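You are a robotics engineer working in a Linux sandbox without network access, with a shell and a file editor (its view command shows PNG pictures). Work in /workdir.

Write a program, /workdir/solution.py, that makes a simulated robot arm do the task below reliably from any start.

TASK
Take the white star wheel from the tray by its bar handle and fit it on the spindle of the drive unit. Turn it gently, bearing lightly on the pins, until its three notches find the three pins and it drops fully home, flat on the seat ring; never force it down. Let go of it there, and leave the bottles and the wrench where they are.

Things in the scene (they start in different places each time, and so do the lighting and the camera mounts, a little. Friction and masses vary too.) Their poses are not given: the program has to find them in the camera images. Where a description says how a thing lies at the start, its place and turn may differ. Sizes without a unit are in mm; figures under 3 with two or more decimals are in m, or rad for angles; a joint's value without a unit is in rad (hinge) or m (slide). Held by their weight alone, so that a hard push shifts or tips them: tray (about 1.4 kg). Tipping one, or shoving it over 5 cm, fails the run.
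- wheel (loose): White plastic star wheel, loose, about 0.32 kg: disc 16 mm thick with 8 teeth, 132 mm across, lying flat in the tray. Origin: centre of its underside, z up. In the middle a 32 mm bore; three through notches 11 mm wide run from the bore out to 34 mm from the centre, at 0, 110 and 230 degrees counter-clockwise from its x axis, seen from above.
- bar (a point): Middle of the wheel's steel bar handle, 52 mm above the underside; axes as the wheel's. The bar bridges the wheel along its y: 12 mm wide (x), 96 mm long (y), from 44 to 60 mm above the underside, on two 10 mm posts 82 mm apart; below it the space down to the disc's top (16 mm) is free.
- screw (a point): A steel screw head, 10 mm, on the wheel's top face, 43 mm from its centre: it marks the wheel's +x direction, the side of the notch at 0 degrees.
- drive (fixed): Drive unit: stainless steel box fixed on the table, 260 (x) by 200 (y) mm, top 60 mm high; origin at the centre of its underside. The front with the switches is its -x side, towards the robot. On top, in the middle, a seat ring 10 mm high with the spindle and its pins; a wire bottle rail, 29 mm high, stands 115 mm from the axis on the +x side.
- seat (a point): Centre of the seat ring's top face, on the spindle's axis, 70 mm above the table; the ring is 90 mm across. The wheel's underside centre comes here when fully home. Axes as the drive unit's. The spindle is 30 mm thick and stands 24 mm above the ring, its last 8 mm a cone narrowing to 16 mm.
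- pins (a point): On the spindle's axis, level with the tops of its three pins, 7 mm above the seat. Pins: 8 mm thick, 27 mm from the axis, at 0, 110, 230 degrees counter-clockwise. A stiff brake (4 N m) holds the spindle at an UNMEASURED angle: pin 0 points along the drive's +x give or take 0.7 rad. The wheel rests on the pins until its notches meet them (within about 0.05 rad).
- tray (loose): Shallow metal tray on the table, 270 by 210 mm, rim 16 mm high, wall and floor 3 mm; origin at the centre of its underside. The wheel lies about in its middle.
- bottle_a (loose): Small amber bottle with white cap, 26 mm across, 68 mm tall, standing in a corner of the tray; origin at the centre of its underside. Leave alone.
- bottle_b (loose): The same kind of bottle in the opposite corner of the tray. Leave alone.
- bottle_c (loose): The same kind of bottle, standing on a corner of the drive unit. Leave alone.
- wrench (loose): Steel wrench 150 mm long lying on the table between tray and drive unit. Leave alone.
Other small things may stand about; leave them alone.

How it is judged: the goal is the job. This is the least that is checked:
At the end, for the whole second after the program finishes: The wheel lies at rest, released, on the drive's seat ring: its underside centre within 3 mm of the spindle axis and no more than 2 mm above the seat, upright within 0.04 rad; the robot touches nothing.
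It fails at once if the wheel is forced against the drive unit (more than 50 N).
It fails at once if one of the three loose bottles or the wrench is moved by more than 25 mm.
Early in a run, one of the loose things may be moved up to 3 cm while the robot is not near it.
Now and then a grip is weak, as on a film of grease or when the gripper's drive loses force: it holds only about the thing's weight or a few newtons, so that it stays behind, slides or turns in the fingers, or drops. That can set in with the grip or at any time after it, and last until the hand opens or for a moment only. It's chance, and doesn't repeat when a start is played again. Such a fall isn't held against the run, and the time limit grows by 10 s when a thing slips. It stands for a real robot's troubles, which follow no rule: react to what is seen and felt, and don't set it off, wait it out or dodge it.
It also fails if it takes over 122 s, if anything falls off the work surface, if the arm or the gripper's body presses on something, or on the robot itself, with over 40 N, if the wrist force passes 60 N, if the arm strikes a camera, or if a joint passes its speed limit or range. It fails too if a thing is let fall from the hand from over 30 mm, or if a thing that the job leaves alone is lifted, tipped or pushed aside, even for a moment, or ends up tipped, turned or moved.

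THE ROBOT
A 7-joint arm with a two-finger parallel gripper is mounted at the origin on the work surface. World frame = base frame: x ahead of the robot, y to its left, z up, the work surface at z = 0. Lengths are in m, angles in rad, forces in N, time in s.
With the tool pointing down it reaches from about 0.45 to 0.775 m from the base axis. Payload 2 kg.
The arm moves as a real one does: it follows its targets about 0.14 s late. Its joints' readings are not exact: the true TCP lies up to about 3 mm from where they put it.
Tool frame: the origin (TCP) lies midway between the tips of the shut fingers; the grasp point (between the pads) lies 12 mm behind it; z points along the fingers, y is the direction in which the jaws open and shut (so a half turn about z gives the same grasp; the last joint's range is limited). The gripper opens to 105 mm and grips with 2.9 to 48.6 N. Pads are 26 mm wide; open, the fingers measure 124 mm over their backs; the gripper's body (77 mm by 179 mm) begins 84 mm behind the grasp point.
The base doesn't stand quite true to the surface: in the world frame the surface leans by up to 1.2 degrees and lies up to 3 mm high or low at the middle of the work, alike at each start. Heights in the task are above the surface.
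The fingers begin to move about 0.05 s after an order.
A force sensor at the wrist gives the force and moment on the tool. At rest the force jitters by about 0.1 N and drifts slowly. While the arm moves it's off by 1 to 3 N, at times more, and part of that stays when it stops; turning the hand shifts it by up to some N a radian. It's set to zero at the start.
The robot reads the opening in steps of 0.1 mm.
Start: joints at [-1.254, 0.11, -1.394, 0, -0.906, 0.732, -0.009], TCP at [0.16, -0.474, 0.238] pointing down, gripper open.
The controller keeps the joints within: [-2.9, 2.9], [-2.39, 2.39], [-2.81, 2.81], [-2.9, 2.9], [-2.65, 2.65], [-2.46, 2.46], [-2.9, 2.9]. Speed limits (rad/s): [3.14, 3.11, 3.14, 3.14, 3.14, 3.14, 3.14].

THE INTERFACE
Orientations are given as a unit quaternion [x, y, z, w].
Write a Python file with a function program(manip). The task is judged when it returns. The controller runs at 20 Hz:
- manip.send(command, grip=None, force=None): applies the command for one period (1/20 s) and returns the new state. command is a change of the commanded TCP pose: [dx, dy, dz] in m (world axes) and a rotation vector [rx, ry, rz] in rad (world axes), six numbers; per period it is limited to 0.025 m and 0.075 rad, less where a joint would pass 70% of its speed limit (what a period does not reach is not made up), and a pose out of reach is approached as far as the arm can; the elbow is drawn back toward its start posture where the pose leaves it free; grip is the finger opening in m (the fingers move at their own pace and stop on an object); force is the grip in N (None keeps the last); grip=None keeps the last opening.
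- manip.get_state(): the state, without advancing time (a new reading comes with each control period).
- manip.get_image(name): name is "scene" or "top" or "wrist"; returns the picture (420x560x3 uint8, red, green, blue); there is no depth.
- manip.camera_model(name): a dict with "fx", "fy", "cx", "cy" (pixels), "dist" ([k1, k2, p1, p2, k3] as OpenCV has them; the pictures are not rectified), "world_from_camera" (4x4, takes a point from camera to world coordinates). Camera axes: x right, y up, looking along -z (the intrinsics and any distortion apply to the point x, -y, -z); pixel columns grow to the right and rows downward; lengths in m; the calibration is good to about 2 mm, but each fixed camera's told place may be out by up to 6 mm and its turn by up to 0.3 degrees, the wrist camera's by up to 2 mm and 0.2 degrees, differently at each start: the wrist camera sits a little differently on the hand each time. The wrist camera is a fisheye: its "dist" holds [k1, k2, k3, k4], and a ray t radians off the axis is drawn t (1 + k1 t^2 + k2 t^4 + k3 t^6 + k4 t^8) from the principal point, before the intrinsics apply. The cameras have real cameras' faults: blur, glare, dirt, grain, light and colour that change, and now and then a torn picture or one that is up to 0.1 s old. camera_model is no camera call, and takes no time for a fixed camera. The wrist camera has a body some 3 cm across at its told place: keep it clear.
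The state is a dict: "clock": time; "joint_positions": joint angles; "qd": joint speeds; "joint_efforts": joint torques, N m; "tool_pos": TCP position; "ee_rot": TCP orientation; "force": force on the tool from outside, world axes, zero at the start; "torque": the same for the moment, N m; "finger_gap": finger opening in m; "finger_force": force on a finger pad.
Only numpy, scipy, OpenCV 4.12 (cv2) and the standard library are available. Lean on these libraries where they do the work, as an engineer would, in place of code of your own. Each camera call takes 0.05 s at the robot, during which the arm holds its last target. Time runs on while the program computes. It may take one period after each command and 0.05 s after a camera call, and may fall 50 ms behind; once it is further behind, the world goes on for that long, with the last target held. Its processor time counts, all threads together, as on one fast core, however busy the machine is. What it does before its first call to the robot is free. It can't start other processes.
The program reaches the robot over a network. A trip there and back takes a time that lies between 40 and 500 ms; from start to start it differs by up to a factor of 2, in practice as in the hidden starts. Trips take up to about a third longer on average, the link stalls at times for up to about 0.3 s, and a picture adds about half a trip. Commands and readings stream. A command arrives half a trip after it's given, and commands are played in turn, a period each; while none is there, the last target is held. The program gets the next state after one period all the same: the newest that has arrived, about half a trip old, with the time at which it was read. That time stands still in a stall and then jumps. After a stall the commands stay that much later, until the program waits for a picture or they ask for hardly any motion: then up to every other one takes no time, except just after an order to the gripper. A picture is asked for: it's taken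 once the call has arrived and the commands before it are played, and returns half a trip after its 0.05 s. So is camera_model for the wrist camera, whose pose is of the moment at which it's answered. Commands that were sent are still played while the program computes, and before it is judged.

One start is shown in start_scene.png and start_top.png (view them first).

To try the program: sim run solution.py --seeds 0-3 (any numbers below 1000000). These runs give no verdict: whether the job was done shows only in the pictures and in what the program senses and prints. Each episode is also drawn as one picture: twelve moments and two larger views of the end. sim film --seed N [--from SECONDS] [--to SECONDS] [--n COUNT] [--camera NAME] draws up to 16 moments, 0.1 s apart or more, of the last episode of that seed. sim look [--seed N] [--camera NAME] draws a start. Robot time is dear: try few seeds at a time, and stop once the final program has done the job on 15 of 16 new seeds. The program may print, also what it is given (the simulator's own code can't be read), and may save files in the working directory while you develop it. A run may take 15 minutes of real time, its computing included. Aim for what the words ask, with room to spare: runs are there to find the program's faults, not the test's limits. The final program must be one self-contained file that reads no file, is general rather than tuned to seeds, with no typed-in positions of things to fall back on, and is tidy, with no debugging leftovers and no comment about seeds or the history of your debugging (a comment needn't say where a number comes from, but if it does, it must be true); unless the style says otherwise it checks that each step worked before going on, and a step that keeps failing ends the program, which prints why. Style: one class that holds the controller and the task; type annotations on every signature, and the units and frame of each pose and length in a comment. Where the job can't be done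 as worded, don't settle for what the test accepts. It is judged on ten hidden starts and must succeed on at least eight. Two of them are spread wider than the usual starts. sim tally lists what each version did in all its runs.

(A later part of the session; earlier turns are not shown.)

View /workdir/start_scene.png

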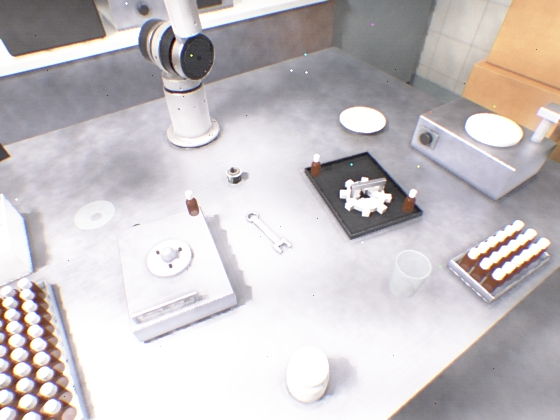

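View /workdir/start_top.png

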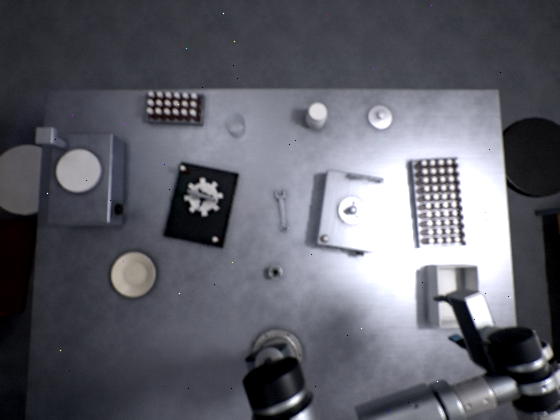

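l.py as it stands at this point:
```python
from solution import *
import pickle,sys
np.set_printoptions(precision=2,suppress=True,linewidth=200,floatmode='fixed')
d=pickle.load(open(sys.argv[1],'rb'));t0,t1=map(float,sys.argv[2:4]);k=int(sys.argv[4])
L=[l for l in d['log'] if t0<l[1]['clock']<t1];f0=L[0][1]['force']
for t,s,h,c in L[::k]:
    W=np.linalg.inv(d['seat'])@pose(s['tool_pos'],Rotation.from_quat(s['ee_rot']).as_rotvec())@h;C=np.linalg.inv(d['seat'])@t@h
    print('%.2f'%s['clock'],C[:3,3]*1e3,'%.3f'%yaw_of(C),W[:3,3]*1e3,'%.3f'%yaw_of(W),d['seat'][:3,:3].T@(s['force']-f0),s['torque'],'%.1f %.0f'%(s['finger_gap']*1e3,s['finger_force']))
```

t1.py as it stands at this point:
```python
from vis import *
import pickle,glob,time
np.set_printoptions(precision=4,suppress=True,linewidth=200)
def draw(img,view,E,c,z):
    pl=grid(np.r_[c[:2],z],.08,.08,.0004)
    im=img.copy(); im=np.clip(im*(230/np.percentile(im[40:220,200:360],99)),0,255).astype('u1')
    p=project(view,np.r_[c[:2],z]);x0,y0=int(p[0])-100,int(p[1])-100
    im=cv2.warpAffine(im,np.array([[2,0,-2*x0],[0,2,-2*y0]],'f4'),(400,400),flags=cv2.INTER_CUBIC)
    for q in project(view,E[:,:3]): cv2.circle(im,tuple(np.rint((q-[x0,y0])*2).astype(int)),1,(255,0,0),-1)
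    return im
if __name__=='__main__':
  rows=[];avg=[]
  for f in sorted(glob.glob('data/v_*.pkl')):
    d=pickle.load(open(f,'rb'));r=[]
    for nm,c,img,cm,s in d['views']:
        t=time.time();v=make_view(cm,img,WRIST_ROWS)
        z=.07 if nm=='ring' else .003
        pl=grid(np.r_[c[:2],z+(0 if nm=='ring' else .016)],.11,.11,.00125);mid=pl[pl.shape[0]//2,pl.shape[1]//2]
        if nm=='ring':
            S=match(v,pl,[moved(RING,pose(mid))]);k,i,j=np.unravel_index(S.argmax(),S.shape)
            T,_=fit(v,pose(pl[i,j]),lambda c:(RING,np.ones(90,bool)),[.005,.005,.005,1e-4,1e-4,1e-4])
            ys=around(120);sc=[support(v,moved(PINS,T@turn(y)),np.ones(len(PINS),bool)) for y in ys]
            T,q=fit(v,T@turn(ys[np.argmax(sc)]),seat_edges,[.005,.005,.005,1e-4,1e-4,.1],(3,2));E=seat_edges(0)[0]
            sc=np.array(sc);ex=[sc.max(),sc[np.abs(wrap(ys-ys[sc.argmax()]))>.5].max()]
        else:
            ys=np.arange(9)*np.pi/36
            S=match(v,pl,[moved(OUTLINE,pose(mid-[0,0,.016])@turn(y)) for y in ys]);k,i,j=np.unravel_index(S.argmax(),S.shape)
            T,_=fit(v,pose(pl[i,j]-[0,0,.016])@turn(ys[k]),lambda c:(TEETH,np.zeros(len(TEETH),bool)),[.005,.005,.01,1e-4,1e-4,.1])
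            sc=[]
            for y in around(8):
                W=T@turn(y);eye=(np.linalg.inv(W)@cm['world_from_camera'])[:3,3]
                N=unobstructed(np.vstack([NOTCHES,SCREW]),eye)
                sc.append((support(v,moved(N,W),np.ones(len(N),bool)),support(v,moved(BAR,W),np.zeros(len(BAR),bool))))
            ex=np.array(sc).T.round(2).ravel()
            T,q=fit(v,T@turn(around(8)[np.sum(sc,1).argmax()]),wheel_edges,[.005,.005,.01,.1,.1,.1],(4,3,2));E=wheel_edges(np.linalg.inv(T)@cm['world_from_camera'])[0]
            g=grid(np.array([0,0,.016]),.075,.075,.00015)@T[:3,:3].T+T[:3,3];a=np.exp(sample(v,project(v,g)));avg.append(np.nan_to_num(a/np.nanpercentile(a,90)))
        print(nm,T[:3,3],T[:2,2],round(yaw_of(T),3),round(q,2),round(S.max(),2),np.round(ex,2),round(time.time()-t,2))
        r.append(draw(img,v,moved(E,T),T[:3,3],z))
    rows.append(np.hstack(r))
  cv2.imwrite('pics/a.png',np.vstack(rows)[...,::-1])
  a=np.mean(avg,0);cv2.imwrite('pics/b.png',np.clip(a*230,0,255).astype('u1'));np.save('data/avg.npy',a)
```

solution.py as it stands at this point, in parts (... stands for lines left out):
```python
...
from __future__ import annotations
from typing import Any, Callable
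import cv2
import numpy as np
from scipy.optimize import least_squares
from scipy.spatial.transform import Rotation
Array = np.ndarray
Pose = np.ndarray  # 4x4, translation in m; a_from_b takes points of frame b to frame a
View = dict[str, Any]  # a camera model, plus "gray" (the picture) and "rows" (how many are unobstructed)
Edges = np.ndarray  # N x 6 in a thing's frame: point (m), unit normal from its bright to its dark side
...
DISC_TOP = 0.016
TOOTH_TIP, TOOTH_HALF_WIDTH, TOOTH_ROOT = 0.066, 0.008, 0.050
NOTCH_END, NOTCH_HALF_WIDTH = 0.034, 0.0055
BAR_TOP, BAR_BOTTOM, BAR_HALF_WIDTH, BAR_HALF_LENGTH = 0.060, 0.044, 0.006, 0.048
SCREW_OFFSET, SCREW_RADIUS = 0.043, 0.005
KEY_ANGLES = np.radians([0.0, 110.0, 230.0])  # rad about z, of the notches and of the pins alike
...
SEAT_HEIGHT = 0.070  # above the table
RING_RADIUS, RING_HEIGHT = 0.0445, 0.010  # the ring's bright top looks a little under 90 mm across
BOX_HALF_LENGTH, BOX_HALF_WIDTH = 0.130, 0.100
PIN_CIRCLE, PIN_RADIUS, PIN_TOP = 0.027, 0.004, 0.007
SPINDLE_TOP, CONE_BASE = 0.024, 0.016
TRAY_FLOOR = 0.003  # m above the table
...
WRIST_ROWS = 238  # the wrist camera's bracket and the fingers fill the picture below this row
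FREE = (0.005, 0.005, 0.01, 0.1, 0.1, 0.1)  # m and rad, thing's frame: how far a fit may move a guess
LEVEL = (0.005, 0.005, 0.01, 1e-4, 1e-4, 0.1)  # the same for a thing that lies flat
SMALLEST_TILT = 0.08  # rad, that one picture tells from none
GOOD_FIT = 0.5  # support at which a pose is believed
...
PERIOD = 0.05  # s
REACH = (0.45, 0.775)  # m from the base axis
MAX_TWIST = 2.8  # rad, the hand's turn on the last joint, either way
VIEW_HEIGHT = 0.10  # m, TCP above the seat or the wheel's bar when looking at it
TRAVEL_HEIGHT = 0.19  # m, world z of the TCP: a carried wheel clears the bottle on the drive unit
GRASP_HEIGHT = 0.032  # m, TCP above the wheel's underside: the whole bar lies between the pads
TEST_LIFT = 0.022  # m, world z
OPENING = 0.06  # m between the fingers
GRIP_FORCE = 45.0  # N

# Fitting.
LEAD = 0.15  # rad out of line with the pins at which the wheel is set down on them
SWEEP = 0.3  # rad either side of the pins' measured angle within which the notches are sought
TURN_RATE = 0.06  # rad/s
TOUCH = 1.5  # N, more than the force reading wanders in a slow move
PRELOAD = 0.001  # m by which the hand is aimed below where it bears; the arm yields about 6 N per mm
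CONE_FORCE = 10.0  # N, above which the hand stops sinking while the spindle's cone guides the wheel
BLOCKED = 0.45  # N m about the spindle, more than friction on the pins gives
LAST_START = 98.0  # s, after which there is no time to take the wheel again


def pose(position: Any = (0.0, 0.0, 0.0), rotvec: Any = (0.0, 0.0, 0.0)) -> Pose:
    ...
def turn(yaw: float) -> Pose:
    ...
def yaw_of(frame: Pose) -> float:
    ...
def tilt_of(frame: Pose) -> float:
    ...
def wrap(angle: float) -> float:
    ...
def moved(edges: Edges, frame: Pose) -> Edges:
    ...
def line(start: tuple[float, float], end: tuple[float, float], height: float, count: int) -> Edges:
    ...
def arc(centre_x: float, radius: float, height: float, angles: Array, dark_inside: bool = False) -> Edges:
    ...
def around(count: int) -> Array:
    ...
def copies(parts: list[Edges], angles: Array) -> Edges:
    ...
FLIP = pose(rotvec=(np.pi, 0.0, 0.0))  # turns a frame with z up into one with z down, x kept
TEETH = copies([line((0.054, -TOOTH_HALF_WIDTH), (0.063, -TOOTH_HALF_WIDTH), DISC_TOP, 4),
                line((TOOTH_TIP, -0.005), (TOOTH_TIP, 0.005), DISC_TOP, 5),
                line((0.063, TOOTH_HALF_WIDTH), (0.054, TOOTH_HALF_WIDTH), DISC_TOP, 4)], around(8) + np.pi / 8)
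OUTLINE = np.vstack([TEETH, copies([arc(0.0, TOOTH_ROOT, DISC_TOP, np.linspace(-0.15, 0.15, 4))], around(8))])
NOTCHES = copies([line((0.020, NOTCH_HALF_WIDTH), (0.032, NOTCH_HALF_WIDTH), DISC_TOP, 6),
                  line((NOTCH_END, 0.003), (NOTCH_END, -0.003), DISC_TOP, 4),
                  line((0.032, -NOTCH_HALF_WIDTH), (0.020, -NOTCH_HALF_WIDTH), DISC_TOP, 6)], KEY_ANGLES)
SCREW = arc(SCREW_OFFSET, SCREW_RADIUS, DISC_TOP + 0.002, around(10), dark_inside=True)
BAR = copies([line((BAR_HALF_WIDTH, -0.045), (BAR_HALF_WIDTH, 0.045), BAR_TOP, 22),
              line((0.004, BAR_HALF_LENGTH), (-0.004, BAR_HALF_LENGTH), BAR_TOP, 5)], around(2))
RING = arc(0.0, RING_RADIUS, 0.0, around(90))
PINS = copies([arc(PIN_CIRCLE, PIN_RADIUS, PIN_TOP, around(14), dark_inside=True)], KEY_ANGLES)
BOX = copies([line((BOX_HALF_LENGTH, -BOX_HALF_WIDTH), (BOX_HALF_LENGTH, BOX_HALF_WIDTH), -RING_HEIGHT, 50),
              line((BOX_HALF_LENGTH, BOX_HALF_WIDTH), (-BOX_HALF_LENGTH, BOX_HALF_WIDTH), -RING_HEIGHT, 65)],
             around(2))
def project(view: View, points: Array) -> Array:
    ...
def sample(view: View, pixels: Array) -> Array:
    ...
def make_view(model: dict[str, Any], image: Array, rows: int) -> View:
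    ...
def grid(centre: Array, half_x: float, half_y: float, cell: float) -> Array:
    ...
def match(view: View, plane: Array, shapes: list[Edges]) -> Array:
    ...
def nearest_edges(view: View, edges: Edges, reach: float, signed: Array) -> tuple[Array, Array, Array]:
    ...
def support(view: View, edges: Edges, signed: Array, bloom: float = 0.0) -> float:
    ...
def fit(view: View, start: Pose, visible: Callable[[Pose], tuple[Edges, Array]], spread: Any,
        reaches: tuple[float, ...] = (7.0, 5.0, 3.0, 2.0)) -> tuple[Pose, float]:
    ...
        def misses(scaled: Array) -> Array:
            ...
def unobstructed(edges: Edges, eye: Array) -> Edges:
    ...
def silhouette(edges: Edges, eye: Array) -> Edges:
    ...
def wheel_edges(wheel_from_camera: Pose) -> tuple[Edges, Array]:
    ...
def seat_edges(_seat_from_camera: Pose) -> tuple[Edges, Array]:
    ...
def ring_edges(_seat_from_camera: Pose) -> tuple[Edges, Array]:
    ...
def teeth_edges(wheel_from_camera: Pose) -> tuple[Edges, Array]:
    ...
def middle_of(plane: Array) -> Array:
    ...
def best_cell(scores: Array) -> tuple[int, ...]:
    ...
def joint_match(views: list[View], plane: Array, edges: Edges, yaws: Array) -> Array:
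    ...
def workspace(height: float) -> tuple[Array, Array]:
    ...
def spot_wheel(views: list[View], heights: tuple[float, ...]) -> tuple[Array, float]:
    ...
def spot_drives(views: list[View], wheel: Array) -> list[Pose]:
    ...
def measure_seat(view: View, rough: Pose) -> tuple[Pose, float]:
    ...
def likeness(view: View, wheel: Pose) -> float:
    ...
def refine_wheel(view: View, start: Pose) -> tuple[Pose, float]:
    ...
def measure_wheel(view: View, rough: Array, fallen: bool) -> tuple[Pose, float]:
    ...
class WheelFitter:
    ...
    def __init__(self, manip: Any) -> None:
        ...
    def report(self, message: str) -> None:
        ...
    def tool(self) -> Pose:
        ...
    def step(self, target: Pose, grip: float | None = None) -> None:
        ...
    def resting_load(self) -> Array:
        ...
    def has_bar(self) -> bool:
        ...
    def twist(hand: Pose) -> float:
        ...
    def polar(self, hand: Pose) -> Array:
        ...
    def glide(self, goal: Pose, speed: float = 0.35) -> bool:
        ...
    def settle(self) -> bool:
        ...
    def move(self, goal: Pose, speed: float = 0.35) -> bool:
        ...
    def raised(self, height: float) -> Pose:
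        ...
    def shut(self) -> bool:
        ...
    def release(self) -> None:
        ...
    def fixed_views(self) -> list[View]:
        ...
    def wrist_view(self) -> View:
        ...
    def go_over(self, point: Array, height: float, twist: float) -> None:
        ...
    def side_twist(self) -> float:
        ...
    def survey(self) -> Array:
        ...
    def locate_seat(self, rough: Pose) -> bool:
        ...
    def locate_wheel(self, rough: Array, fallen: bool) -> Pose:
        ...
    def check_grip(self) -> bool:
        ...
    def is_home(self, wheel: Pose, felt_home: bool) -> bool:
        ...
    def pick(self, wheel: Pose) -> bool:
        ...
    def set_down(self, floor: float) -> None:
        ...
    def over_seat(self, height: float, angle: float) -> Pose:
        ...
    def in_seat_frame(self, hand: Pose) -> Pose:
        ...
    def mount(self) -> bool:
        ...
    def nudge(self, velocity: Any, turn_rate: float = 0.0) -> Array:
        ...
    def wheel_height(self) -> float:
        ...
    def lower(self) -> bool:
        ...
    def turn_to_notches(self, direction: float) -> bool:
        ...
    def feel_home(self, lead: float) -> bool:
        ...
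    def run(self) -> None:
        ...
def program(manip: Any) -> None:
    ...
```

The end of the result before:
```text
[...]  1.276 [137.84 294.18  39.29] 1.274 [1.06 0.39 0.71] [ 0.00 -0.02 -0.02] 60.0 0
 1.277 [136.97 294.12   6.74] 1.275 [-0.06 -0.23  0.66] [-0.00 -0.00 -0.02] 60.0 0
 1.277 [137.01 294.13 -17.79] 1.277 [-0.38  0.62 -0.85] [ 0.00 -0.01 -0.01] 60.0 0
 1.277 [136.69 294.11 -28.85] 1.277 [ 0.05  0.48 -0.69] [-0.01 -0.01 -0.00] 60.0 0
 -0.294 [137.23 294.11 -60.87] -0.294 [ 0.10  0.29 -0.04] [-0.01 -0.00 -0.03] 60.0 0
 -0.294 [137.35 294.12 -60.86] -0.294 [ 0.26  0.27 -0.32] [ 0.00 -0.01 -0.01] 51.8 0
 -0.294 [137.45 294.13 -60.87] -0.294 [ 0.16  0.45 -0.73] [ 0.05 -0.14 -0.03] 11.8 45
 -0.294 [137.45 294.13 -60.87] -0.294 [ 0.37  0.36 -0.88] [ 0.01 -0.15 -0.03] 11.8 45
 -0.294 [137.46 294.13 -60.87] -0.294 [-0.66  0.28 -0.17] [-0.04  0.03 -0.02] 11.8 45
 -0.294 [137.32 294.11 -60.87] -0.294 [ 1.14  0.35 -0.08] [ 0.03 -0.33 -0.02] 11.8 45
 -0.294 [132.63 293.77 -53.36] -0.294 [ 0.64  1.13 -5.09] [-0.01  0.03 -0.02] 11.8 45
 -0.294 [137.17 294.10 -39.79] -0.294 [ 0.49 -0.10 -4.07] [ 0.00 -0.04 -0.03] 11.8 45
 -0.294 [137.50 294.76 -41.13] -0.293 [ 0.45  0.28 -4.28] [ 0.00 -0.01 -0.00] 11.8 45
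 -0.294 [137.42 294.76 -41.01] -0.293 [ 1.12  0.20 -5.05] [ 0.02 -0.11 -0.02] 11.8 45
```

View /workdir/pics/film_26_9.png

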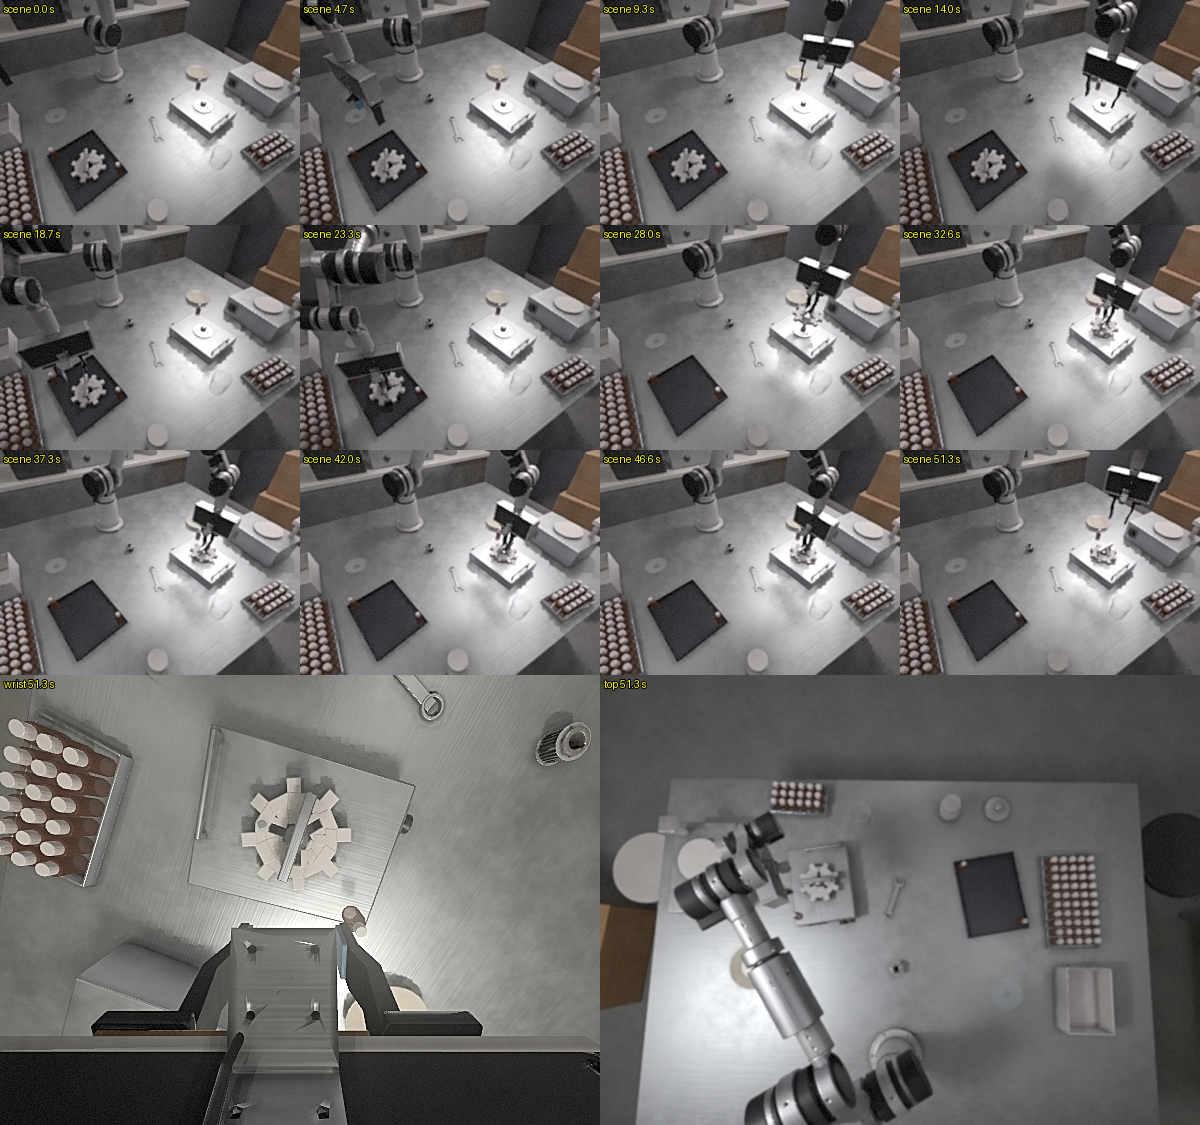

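```bash
cd /workdir; sed -i 's/^PRELOAD = 0.001 /PRELOAD = 0.0007 /' vis.py; cat vis.py task.py > solution.py
cat > hook.py <<'E'
    class M:
        n=-1
        def __getattr__(s,k): return getattr(real,k)
        def send(s,c,grip=None,force=None):
            if s.n<0 and a.carrying:
                y=a.seat[1,3];W=a.in_seat_frame(a.tool());d=np.hypot(*W[:2,3])
                mode=min(MODES,key=lambda k:abs(k-y));mode=MODES[mode]
                if mode(d,W[2,3],a): s.n=0;a.report('INJECT')
            if 0<=s.n<=12:
                s.n+=1;grip=.022 if s.n<=12 else 0.0
            return real.send(c,grip,force)
    real=manip;manip=M()
E
mk(){ python3 - "$1" <<'E'
import sys
s=open('solution.py').read()+'\nMODES='+sys.argv[1]+'\n'+open('dev.py').read().replace('    #HOOK\n',open('hook.py').read())
open('run_inj.py','w').write(s)
E
}; declare -f mk > mk.sh
mk '{-.2375:lambda d,z,a:d<.42,.2557:lambda d,z,a:d<.19,-.1724:lambda d,z,a:True,.2598:lambda d,z,a:d<.01 and z<.055}'; sim run run_inj.py --seeds 6-9
```

```text
seed 6: ran (59.4 s, 4.73 s of it while the program computed)
  peaks (forces smoothed over 0.04 s; joint_speed as a share of its limit): {'wrist_N': 16.56, 'joint_speed': 0.42}
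  printed:
      5.1 s   seat [ 0.5349 -0.2375  0.0688] -0.558 (drive -0.09) q=0.95
      9.9 s   seat [ 0.5319 -0.2374  0.0687] -0.558 (drive -0.09) q=0.94
      9.9 s  seat at [ 0.5334 -0.2375  0.0687] m, pin 0 at -0.558 rad
     13.3 s   wheel [0.5694 0.2957 0.0039] 0.591 tilt 0.00 q=0.87 like=1.62 opp=0.33 False
     18.5 s  grip True [ 0.      0.6406 -0.1509] 0.00 F=45.0
     20.7 s  INJECT
     21.2 s  the wheel has slipped from the hand
     24.2 s   wheel [ 0.6417 -0.0473  0.0069] 0.003 tilt 0.00 q=0.87 like=1.47 opp=0.50 True
     27.4 s   wheel [ 0.6405 -0.0473  0.0057] 0.004 tilt 0.00 q=0.77 like=1.40 opp=0.34 True
     27.4 s  wheel 218.3 mm off the axis, -63.1 mm above the seat, 0.562 rad off the pins
     34.3 s  grip True [0.     0.7295 1.0852] 0.00 F=44.9
     37.6 s  grip True [ 0.      1.0638 -4.1063] 0.12 F=44.9
     54.8 s  dropped 4.7 mm on to the ring
     54.8 s  feel 16.2s peakFz 19.3 lat 2.4 Mz 0.15 end [ 0.2225 -0.409   2.7521] 0.003 twist 1.43
     57.9 s   wheel [ 0.5312 -0.2378  0.069 ] -0.557 tilt 0.00 q=0.83 like=1.55 opp=0.20 False
     57.9 s  wheel 2.2 mm off the axis, 0.2 mm above the seat, 0.001 rad off the pins
     57.9 s  the wheel is home
    /workdir/data/r_0.5334_-0.2375.pkl
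seed 7: ran (63.37 s, 4.63 s of it while the program computed)
  peaks (forces smoothed over 0.04 s; joint_speed as a share of its limit): {'wrist_N': 8.25, 'joint_speed': 0.43}
  printed:
      7.4 s   seat [0.5032 0.2579 0.0666] -0.198 (drive -0.18) q=0.94
     12.3 s   seat [0.5001 0.2533 0.0664] -0.198 (drive -0.18) q=0.94
     12.3 s  seat at [0.5016 0.2556 0.0665] m, pin 0 at -0.198 rad
     15.4 s   wheel [ 0.4794 -0.1726  0.0016] -1.152 tilt 0.00 q=0.89 like=1.76 opp=0.77 False
     21.4 s  grip True [ 0.     -0.2766 -2.359 ] 0.00 F=45.0
     23.8 s  INJECT
     24.2 s  the wheel has slipped from the hand
     27.8 s   wheel [0.5162 0.1729 0.0626] -0.660 tilt 0.17 q=0.93 like=1.49 opp=0.59 True
     31.0 s   wheel [0.5158 0.1729 0.0624] -0.661 tilt 0.16 q=0.92 like=1.56 opp=0.72 True
     31.0 s  wheel 83.9 mm off the axis, -4.1 mm above the seat, 0.463 rad off the pins
     39.0 s  grip True [ 0.      0.0813 -2.7293] 0.00 F=45.0
     41.4 s  grip True [ 0.     -0.2193  0.4442] 0.00 F=45.0
     58.1 s  dropped 6.4 mm on to the ring
     58.1 s  feel 15.7s peakFz 9.6 lat 5.5 Mz 0.05 end [ 0.0778 -0.4645  3.1408] 0.003 twist 0.90
     61.9 s   wheel [0.5016 0.2553 0.0675] -0.193 tilt 0.00 q=0.85 like=1.56 opp=0.72 False
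     61.9 s  wheel 0.3 mm off the axis, 1.0 mm above the seat, 0.005 rad off the pins
     61.9 s  the wheel is home
    /workdir/data/r_0.5016_0.2556.pkl
seed 8: ran (58.88 s, 1.02 s of it while the program computed)
  peaks (forces smoothed over 0.04 s; joint_speed as a share of its limit): {'wrist_N': 5.97, 'joint_speed': 0.43}
  printed:
      6.0 s   seat [ 0.5065 -0.172   0.0675] 0.151 (drive 0.18) q=0.92
     11.0 s   seat [ 0.5015 -0.1729  0.0667] 0.147 (drive 0.18) q=0.94
     11.0 s  seat at [ 0.504  -0.1725  0.0671] m, pin 0 at 0.149 rad
     13.8 s   wheel [0.5969 0.1392 0.0034] -0.148 tilt 0.00 q=0.85 like=1.61 opp=0.88 False
     21.8 s  INJECT
     22.2 s  the grip did not hold
     25.8 s   wheel [0.5967 0.1399 0.0034] -0.147 tilt 0.00 q=0.85 like=1.61 opp=0.96 False
     25.8 s  wheel 325.8 mm off the axis, -63.7 mm above the seat, 0.296 rad off the pins
     31.6 s  grip True [ 0.      0.6768 -2.9471] 0.00 F=44.9
     35.6 s  grip True [-0.      0.4703 -0.9699] 0.00 F=44.9
     53.5 s  dropped 6.9 mm on to the ring
     53.5 s  feel 16.8s peakFz 9.1 lat 2.8 Mz 0.04 end [-0.0507 -0.6697  1.8511] -0.003 twist -1.09
     57.3 s   wheel [ 0.5043 -0.1734  0.0687] 0.143 tilt 0.00 q=0.86 like=1.62 opp=0.39 False
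     57.3 s  wheel 1.0 mm off the axis, 1.6 mm above the seat, 0.006 rad off the pins
     57.3 s  the wheel is home
    /workdir/data/r_0.5040_-0.1725.pkl
seed 9: ran (67.63 s, 4.67 s of it while the program computed)
  peaks (forces smoothed over 0.04 s; joint_speed as a share of its limit): {'wrist_N': 7.11, 'joint_speed': 0.42}
  printed:
      8.1 s   seat [0.5605 0.2605 0.0678] 0.091 (drive 0.18) q=0.88
     13.2 s   seat [0.5593 0.2592 0.0677] 0.091 (drive 0.18) q=0.91
     13.2 s  seat at [0.5599 0.2599 0.0678] m, pin 0 at 0.091 rad
     16.9 s   wheel [ 0.5522 -0.3115  0.004 ] 1.312 tilt 0.00 q=0.87 like=1.67 opp=0.80 False
     23.8 s  grip True [ 0.      1.0704 -3.372 ] 0.00 F=45.0
     28.4 s  INJECT
     29.1 s  grip True [  0.      -0.1959 -41.2548] 0.00 F=0.0
     29.1 s  the wheel has slipped from the hand
     32.8 s   wheel [0.5591 0.2607 0.0734] 0.001 tilt 0.08 q=0.85 like=1.78 opp=0.90 True
     36.1 s   wheel [0.5588 0.2614 0.0728] 0.003 tilt 0.08 q=0.84 like=1.77 opp=0.93 True
     36.1 s  wheel 1.9 mm off the axis, 5.1 mm above the seat, 0.088 rad off the pins
     46.3 s  grip True [ 0.      0.7626 -1.711 ] 0.00 F=44.9
     47.8 s  grip True [-0.      0.1982  0.8278] 0.00 F=44.9
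     62.6 s  dropped 5.8 mm on to the ring
     62.6 s  feel 13.6s peakFz 7.2 lat 3.4 Mz 0.04 end [0.0446 0.2144 6.4441] 0.003 twist 1.23
     66.0 s   wheel [0.5596 0.2598 0.0691] 0.092 tilt 0.00 q=0.81 like=1.51 opp=0.75 False
     66.0 s  wheel 0.3 mm off the axis, 1.3 mm above the seat, 0.001 rad off the pins
     66.0 s  the wheel is home
    /workdir/data/r_0.5599_0.2599.pkl
seed 6 drawn, picture: /workdir/pics/film_30_6.png
seed 7 drawn, picture: /workdir/pics/film_30_7.png
seed 8 drawn, picture: /workdir/pics/film_30_8.png
seed 9 drawn, picture: /workdir/pics/film_30_9.png
4 run
```

```bash
cd /workdir; cat > t4.py <<'E'
from solution import *
import pickle,sys
np.set_printoptions(precision=3,suppress=True,linewidth=200)
d=pickle.load(open(sys.argv[1],'rb'));ims=[]
for t,v,tool in d['views'][3:]:
    g=np.exp(v['gray'].astype('f4'));ims.append(cv2.putText(np.clip(g*240/g[:238].max(),0,255).astype('u1')[:270,110:450].copy(),'%.1f'%t,(5,20),0,.6,255,2))
while len(ims)%4: ims.append(ims[0]*0)
cv2.imwrite('pics/a.png',np.vstack([np.hstack(ims[i:i+4]) for i in range(0,len(ims),4)]))
E
python3 t4.py data/r_0.5334_-0.2375.pkl; python3 l.py data/r_0.5334_-0.2375.pkl 38.8 55.5 6
```

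View /workdir/pics/a.png

View /workdir/pics/film_30_6.png

```text
38.81 [ 0.00  0.00 29.00] -0.150 [ 0.17  0.07 29.36] -0.150 [0.00 0.00 0.00] [ 0.05 -0.04  0.08] 11.7 45
39.11 [ 0.00  0.00 28.25] -0.150 [ 0.17  0.01 29.44] -0.150 [-0.28 -0.03 -0.06] [ 0.06 -0.04  0.08] 11.7 45
39.41 [ 0.00  0.00 26.75] -0.150 [ 0.18  0.00 29.45] -0.150 [-0.23 -0.11 -0.28] [ 0.06 -0.04  0.07] 11.7 45
39.68 [ 0.00  0.00 25.25] -0.150 [ 0.74  0.13 29.52] -0.150 [-0.56 -0.36  0.01] [ 0.05 -0.03  0.09] 11.7 45
40.00 [ 0.00  0.00 23.75] -0.150 [ 1.44  0.31 27.53] -0.150 [0.16 0.04 0.06] [ 0.05 -0.05  0.09] 11.7 45
40.31 [ 0.00  0.00 22.25] -0.150 [ 0.33  0.10 24.78] -0.150 [-0.37 -0.02  0.22] [ 0.06 -0.03  0.09] 11.7 45
40.61 [ 0.00  0.00 20.75] -0.150 [ 0.19  0.09 23.11] -0.150 [-0.15  0.33  0.01] [ 0.05 -0.04  0.08] 11.7 45
40.90 [ 0.00  0.00 19.25] -0.150 [ 0.16  0.10 21.61] -0.150 [-0.12 -0.08 -0.06] [ 0.05 -0.05  0.08] 11.7 45
41.18 [ 0.00  0.00 17.75] -0.150 [ 0.17  0.12 20.32] -0.150 [-0.15  0.16 -0.40] [ 0.05 -0.05  0.09] 11.7 45
41.49 [ 0.00  0.00 16.25] -0.150 [ 0.25 -0.31 18.82] -0.150 [-0.10 -0.38 -0.43] [ 0.05 -0.03  0.08] 11.7 45
41.79 [ 0.00  0.00 14.75] -0.150 [ 0.25 -0.28 17.32] -0.150 [ 0.20 -0.13  0.34] [ 0.05 -0.04  0.08] 11.7 45
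42.11 [ 0.00  0.00 13.60] -0.150 [ 0.24 -0.26 15.73] -0.149 [-0.13  0.06  0.03] [ 0.06 -0.03  0.08] 11.7 45
42.41 [ 0.00  0.00 13.15] -0.150 [ 0.21 -0.25 14.31] -0.149 [-0.08  0.05 -0.20] [ 0.06 -0.04  0.08] 11.7 45
42.68 [ 0.00  0.00 12.70] -0.150 [ 0.25 -0.23 13.88] -0.149 [ 0.01 -0.06 -0.23] [ 0.05 -0.03  0.07] 11.7 45
43.00 [ 0.00  0.00 12.25] -0.150 [ 0.24 -0.22 13.38] -0.149 [-0.17  0.03  0.22] [ 0.06 -0.04  0.07] 11.7 45
43.31 [ 0.00  0.00 11.80] -0.150 [ 0.23 -0.22 12.92] -0.149 [ 0.09 -0.10 -0.15] [ 0.05 -0.03  0.08] 11.7 45
43.59 [ 0.00  0.00 11.35] -0.150 [ 0.23 -0.21 12.49] -0.149 [ 0.01  0.17 -0.11] [ 0.06 -0.04  0.08] 11.7 45
43.91 [ 0.00  0.00 11.05] -0.150 [ 0.22 -0.21 12.07] -0.149 [-0.01  0.20  0.16] [ 0.06 -0.03  0.07] 11.7 45
44.21 [ 0.00  0.00 10.60] -0.150 [ 0.23 -0.20 11.73] -0.149 [0.12 0.15 0.09] [ 0.06 -0.04  0.07] 11.7 45
44.51 [ 0.00  0.00 10.15] -0.150 [ 0.31 -0.79 11.30] -0.151 [-0.24  0.10 -0.27] [ 0.05 -0.04  0.09] 11.7 45
44.78 [0.00 0.00 9.70] -0.150 [ 0.31 -0.78 10.89] -0.151 [-0.12  0.11 -0.07] [ 0.06 -0.05  0.07] 11.7 45
45.11 [0.00 0.00 9.25] -0.150 [ 0.19 -0.29 10.34] -0.151 [-0.17  0.17 -0.08] [ 0.06 -0.04  0.08] 11.7 45
45.39 [0.00 0.00 8.80] -0.150 [ 0.19 -0.29  9.92] -0.151 [ 0.19 -0.10 -0.21] [ 0.07 -0.04  0.08] 11.7 45
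45.70 [0.00 0.00 8.35] -0.150 [ 0.19 -0.28  9.45] -0.151 [-0.27  0.02  0.09] [ 0.05 -0.03  0.07] 11.7 45
46.00 [0.00 0.00 7.90] -0.150 [ 0.19 -0.27  9.00] -0.151 [-0.21 -0.07  0.03] [ 0.05 -0.05  0.07] 11.7 45
46.31 [0.00 0.00 7.45] -0.150 [ 0.19 -0.26  8.54] -0.151 [-0.17  0.17 -0.11] [ 0.05 -0.04  0.08] 11.7 45
46.60 [0.00 0.00 7.00] -0.150 [ 0.19 -0.26  8.10] -0.151 [0.04 0.34 0.16] [ 0.06 -0.03  0.08] 11.7 45
46.90 [0.00 0.00 6.55] -0.150 [ 0.18 -0.25  7.71] -0.151 [-0.17  0.12  0.40] [0.05 0.00 0.08] 11.7 45
47.19 [0.00 0.00 6.90] -0.150 [ 0.21 -0.25  7.58] -0.151 [-0.94 -0.49  3.03] [0.04 0.14 0.07] 11.7 45
47.49 [0.00 0.00 6.90] -0.150 [ 0.21 -0.26  7.47] -0.151 [-1.69 -0.44  6.46] [0.03 0.33 0.04] 11.7 45
47.81 [0.00 0.00 6.90] -0.150 [ 0.21 -0.26  7.47] -0.151 [-1.79 -0.45  6.65] [0.03 0.35 0.05] 11.7 45
47.93 [0.00 0.00 6.90] -0.135 [ 0.21 -0.26  7.47] -0.151 [-1.65 -0.30  6.59] [0.03 0.34 0.05] 11.7 45
48.41 [0.00 0.00 6.90] -0.123 [0.55 0.36 7.44] -0.145 [-0.67 -0.83  5.14] [-0.19  0.19  0.07] 11.7 45
48.68 [0.00 0.00 6.90] -0.105 [0.88 0.27 7.19] -0.132 [-0.88 -0.33 12.01] [-0.02  0.21  0.03] 11.7 45
49.00 [0.00 0.00 6.90] -0.087 [1.46 0.13 6.70] -0.113 [-0.36 -0.44 13.87] [0.07 0.32 0.12] 11.7 45
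49.31 [0.00 0.00 6.90] -0.069 [1.54 0.03 6.22] -0.096 [-0.03 -0.32 18.26] [ 0.12  0.30 -0.03] 11.7 45
49.61 [0.00 0.00 6.90] -0.051 [1.51 0.06 6.01] -0.079 [-0.14 -0.80 17.03] [ 0.07  0.24 -0.03] 11.7 45
49.91 [0.00 0.00 6.90] -0.033 [-0.55 -0.14  4.42] -0.059 [ 0.55 -0.63 -0.79] [-0.11 -0.10  0.10] 11.7 45
50.21 [0.00 0.00 6.90] -0.015 [0.21 0.05 7.05] -0.041 [-0.22 -0.09 -0.38] [ 0.04 -0.03  0.07] 11.7 45
50.51 [0.00 0.00 6.90] 0.003 [0.23 0.04 7.44] -0.023 [ 0.09  0.39 -0.27] [ 0.06 -0.04  0.09] 11.7 45
50.79 [0.00 0.00 6.45] 0.003 [0.06 0.05 7.45] -0.006 [ 0.27 -0.08 -0.22] [ 0.05 -0.03  0.07] 11.7 45
51.10 [0.00 0.00 6.00] 0.003 [ 0.01 -0.48  7.21] 0.003 [-0.03  0.04 -0.33] [ 0.06 -0.02  0.08] 11.7 45
51.41 [0.00 0.00 5.55] 0.003 [-0.02 -0.48  6.96] 0.003 [ 0.01  0.00 -0.48] [ 0.06 -0.03  0.08] 11.7 45
51.71 [0.00 0.00 5.10] 0.003 [-0.07 -0.48  6.72] 0.003 [-0.14 -0.01 -0.44] [ 0.05 -0.03  0.08] 11.7 45
52.00 [0.00 0.00 4.65] 0.003 [ 0.44 -0.35  6.54] 0.003 [ 0.16  0.06 -0.15] [ 0.05 -0.04  0.08] 11.7 45
52.31 [0.00 0.00 4.35] 0.003 [ 0.28 -0.38  6.31] 0.003 [-0.17 -0.16 -0.38] [ 0.07 -0.00  0.07] 11.7 45
52.60 [0.00 0.00 3.90] 0.003 [ 0.95 -0.22  6.32] 0.004 [ 0.11 -0.16 -0.24] [ 0.06 -0.02  0.08] 11.7 45
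52.89 [0.00 0.00 3.45] 0.003 [-0.09 -0.44  4.52] 0.004 [-0.23  0.12 -0.08] [ 0.07 -0.01  0.09] 11.7 45
53.20 [0.00 0.00 3.00] 0.003 [ 0.12 -0.39  4.19] 0.003 [ 0.04 -0.10 -0.06] [ 0.05 -0.00  0.08] 11.7 45
53.50 [0.00 0.00 2.55] 0.003 [ 0.30 -0.33  3.60] 0.003 [-0.20  0.13  0.25] [ 0.07 -0.01  0.08] 11.7 45
53.80 [0.00 0.00 2.10] 0.003 [ 0.13 -0.36  3.22] 0.003 [-0.40 -0.28  0.25] [0.08 0.01 0.09] 11.7 45
54.11 [0.00 0.00 1.65] 0.003 [ 0.30 -0.34  2.97] 0.003 [-0.30 -0.46  1.72] [0.01 0.05 0.08] 11.7 45
54.40 [0.00 0.00 2.22] 0.003 [ 0.26 -0.39  2.80] 0.003 [-1.17 -1.74  4.79] [-0.18  0.31  0.07] 11.7 45
54.70 [0.00 0.00 2.22] 0.003 [ 0.22 -0.41  2.75] 0.003 [-0.99 -2.10  5.63] [-0.25  0.33  0.05] 11.7 45
55.01 [0.00 0.00 2.22] 0.003 [ 0.22 -0.41  2.75] 0.003 [-1.09 -2.14  5.88] [-0.25  0.33  0.05] 11.7 45
55.31 [0.00 0.00 2.22] 0.003 [0.49 0.20 2.71] 0.004 [0.20 0.09 2.44] [0.00 0.01 0.08] 37.7 0
```

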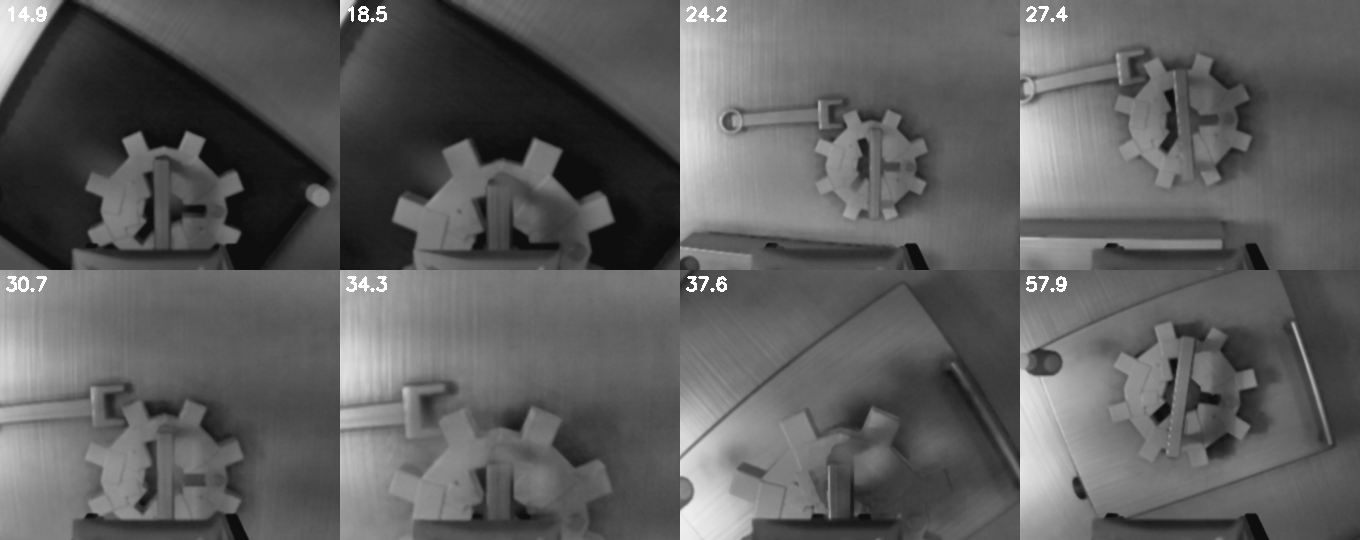

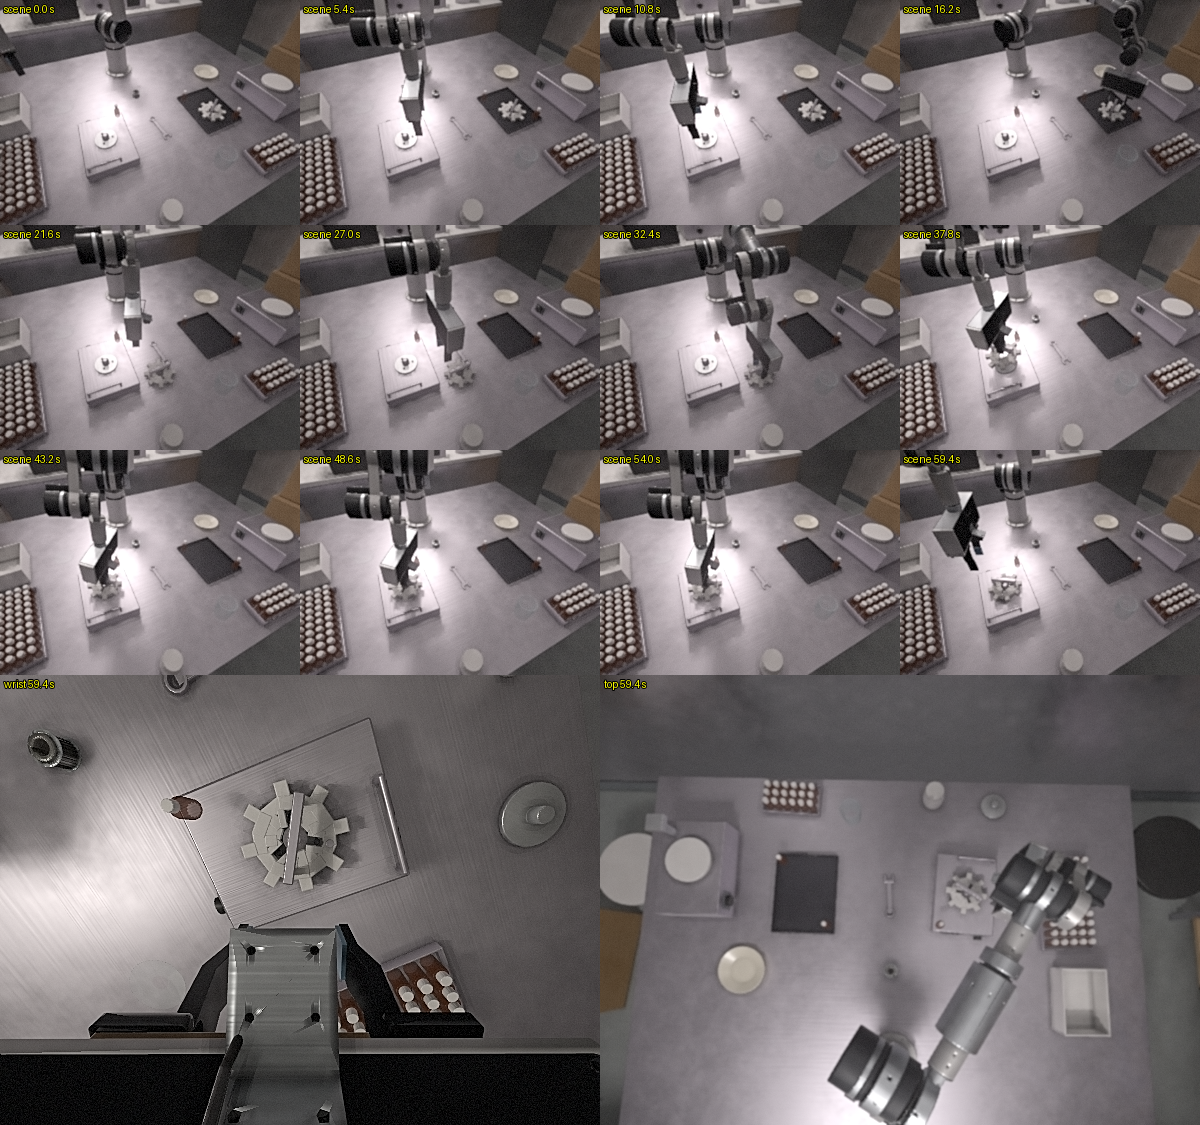

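```bash
cd /workdir; cat > t5.py <<'E'
from solution import *
import pickle,glob
np.set_printoptions(precision=3,suppress=True,linewidth=200)
for f in sorted(glob.glob('data/r_*.pkl')):
    d=pickle.load(open(f,'rb'));ts=np.array([l[1]['clock'] for l in d['log']])
    for t,v,tool in d['views']:
        l=d['log'][np.searchsorted(ts,t)]
        if not l[3]:continue
        v['gray']=v['gray'].astype('f4');e=tool@l[2];o=[]
        for sp in (FREE,(.002,.005,.01,.05,.005,.01),LEVEL):
            T,q=fit(v,e,wheel_edges,sp);c=np.linalg.inv(e)@T;o.append(np.r_[c[:3,3]*1e3,Rotation.from_matrix(c[:3,:3]).as_rotvec()[0],q].round(2))
        print(f[7:-4],round(t,1),*o)
E
python3 t5.py
```

```text
0.4763_-0.2214 20.6 [-0.87 -0.95  4.36 -0.05  0.66] [-0.89 -0.92  3.22 -0.05  0.77] [-0.79  0.08 -2.04  0.    0.77]
0.4763_-0.2214 25.5 [-1.19  0.39 -1.63  0.01  0.93] [-1.16  0.36 -1.62  0.01  0.93] [-0.98 -0.16  0.98 -0.    0.85]
0.5016_0.2556 21.4 [ 1.06 -0.42 -2.56 -0.    0.92] [ 1.02 -0.42 -2.43 -0.    0.92] [ 0.72 -0.31 -2.46 -0.    0.87]
0.5016_0.2556 39.0 [ 0.9  -0.2  -2.04 -0.03  0.88] [ 0.81 -0.18 -2.23 -0.02  0.88] [ 0.8   0.1  -2.68 -0.    0.91]
0.5016_0.2556 41.4 [ 0.82 -0.15  1.4  -0.01  0.91] [ 0.78 -0.31  0.88 -0.01  0.91] [ 0.74 -0.22  0.47 -0.    0.89]
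0.5016_0.2557 21.2 [ 1.1  -0.44 -2.64 -0.    0.93] [ 1.06 -0.42 -2.58 -0.    0.93] [ 0.8  -0.28 -2.51 -0.    0.88]
0.5016_0.2557 25.6 [ 1.35 -0.88 -0.83 -0.02  0.92] [ 1.32 -0.91 -0.88 -0.02  0.93] [ 1.16 -0.52 -0.78 -0.    0.82]
0.5040_-0.1725 31.6 [-0.25  0.96 -2.18  0.02  0.95] [-0.26  0.98 -2.3   0.02  0.97] [-0.32  0.68 -2.98  0.    0.95]
0.5040_-0.1725 35.6 [-0.3   0.98  0.    0.04  0.93] [-0.31  0.95 -0.02  0.04  0.93] [-0.38  0.46 -0.93  0.    0.93]
0.5041_-0.1724 23.4 [-0.13  1.   -1.74  0.03  0.97] [-0.15  0.96 -1.86  0.02  0.96] [-0.22  0.67 -2.38  0.    0.95]
0.5041_-0.1724 27.5 [-0.19  1.    0.1   0.04  0.93] [-0.2   0.95  0.02  0.04  0.93] [-0.26  0.44 -0.92  0.    0.93]
0.5334_-0.2375 18.5 [ 1.06  0.12 -0.14 -0.02  0.86] [ 1.04  0.13 -0.16 -0.02  0.86] [ 0.91  0.64 -0.16 -0.    0.84]
0.5334_-0.2375 34.3 [-0.6   0.85 -1.15  0.04  0.88] [-0.51  1.13 -0.37  0.04  0.86] [-0.41  0.75  1.14  0.    0.74]
0.5334_-0.2375 37.6 [-0.23  1.04 -4.06  0.12  0.79] [-0.17  1.16 -4.32  0.12  0.79] [-0.02 -0.72 -0.26  0.    0.68]
0.5599_0.2598 23.8 [-0.53  0.95 -3.85 -0.02  0.85] [-0.53  0.85 -3.75 -0.02  0.86] [-0.44  1.06 -3.49 -0.    0.85]
0.5599_0.2598 29.1 [-0.88  0.13 -2.55 -0.03  0.89] [-0.98  0.32 -2.23 -0.01  0.91] [-0.85 -0.01 -1.23  0.    0.84]
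0.5599_0.2599 23.8 [-0.48  0.65 -3.12 -0.03  0.87] [-0.49  0.9  -3.75 -0.02  0.86] [-0.36  1.09 -3.36 -0.    0.87]
0.5599_0.2599 29.1 [ 2.06 -3.67 -2.07 -0.05  0.24] [ 0.9  -4.05  1.08 -0.02  0.33] [ 0.52 -1.34  1.74 -0.    0.32]
0.5599_0.2599 46.3 [ 0.11  1.48 -1.62  0.05  0.9 ] [ 0.09  1.4  -1.63  0.04  0.91] [-0.04  0.76 -1.66  0.    0.83]
0.5599_0.2599 47.8 [ 0.05 -0.2  -1.38 -0.    0.89] [0.03 0.61 0.21 0.04 0.89] [-0.11  0.18  0.76  0.    0.82]
0.5920_-0.2509 22.0 [ 1.13  0.39 -1.03  0.05  0.92] [ 1.07  0.21 -1.03  0.04  0.9 ] [ 0.84 -0.61 -3.27  0.    0.85]
0.5920_-0.2509 27.3 [ 0.6  -0.13 -4.36 -0.01  0.89] [ 0.61 -0.11 -4.44 -0.01  0.89] [ 0.67  0.09 -4.48 -0.    0.87]
```

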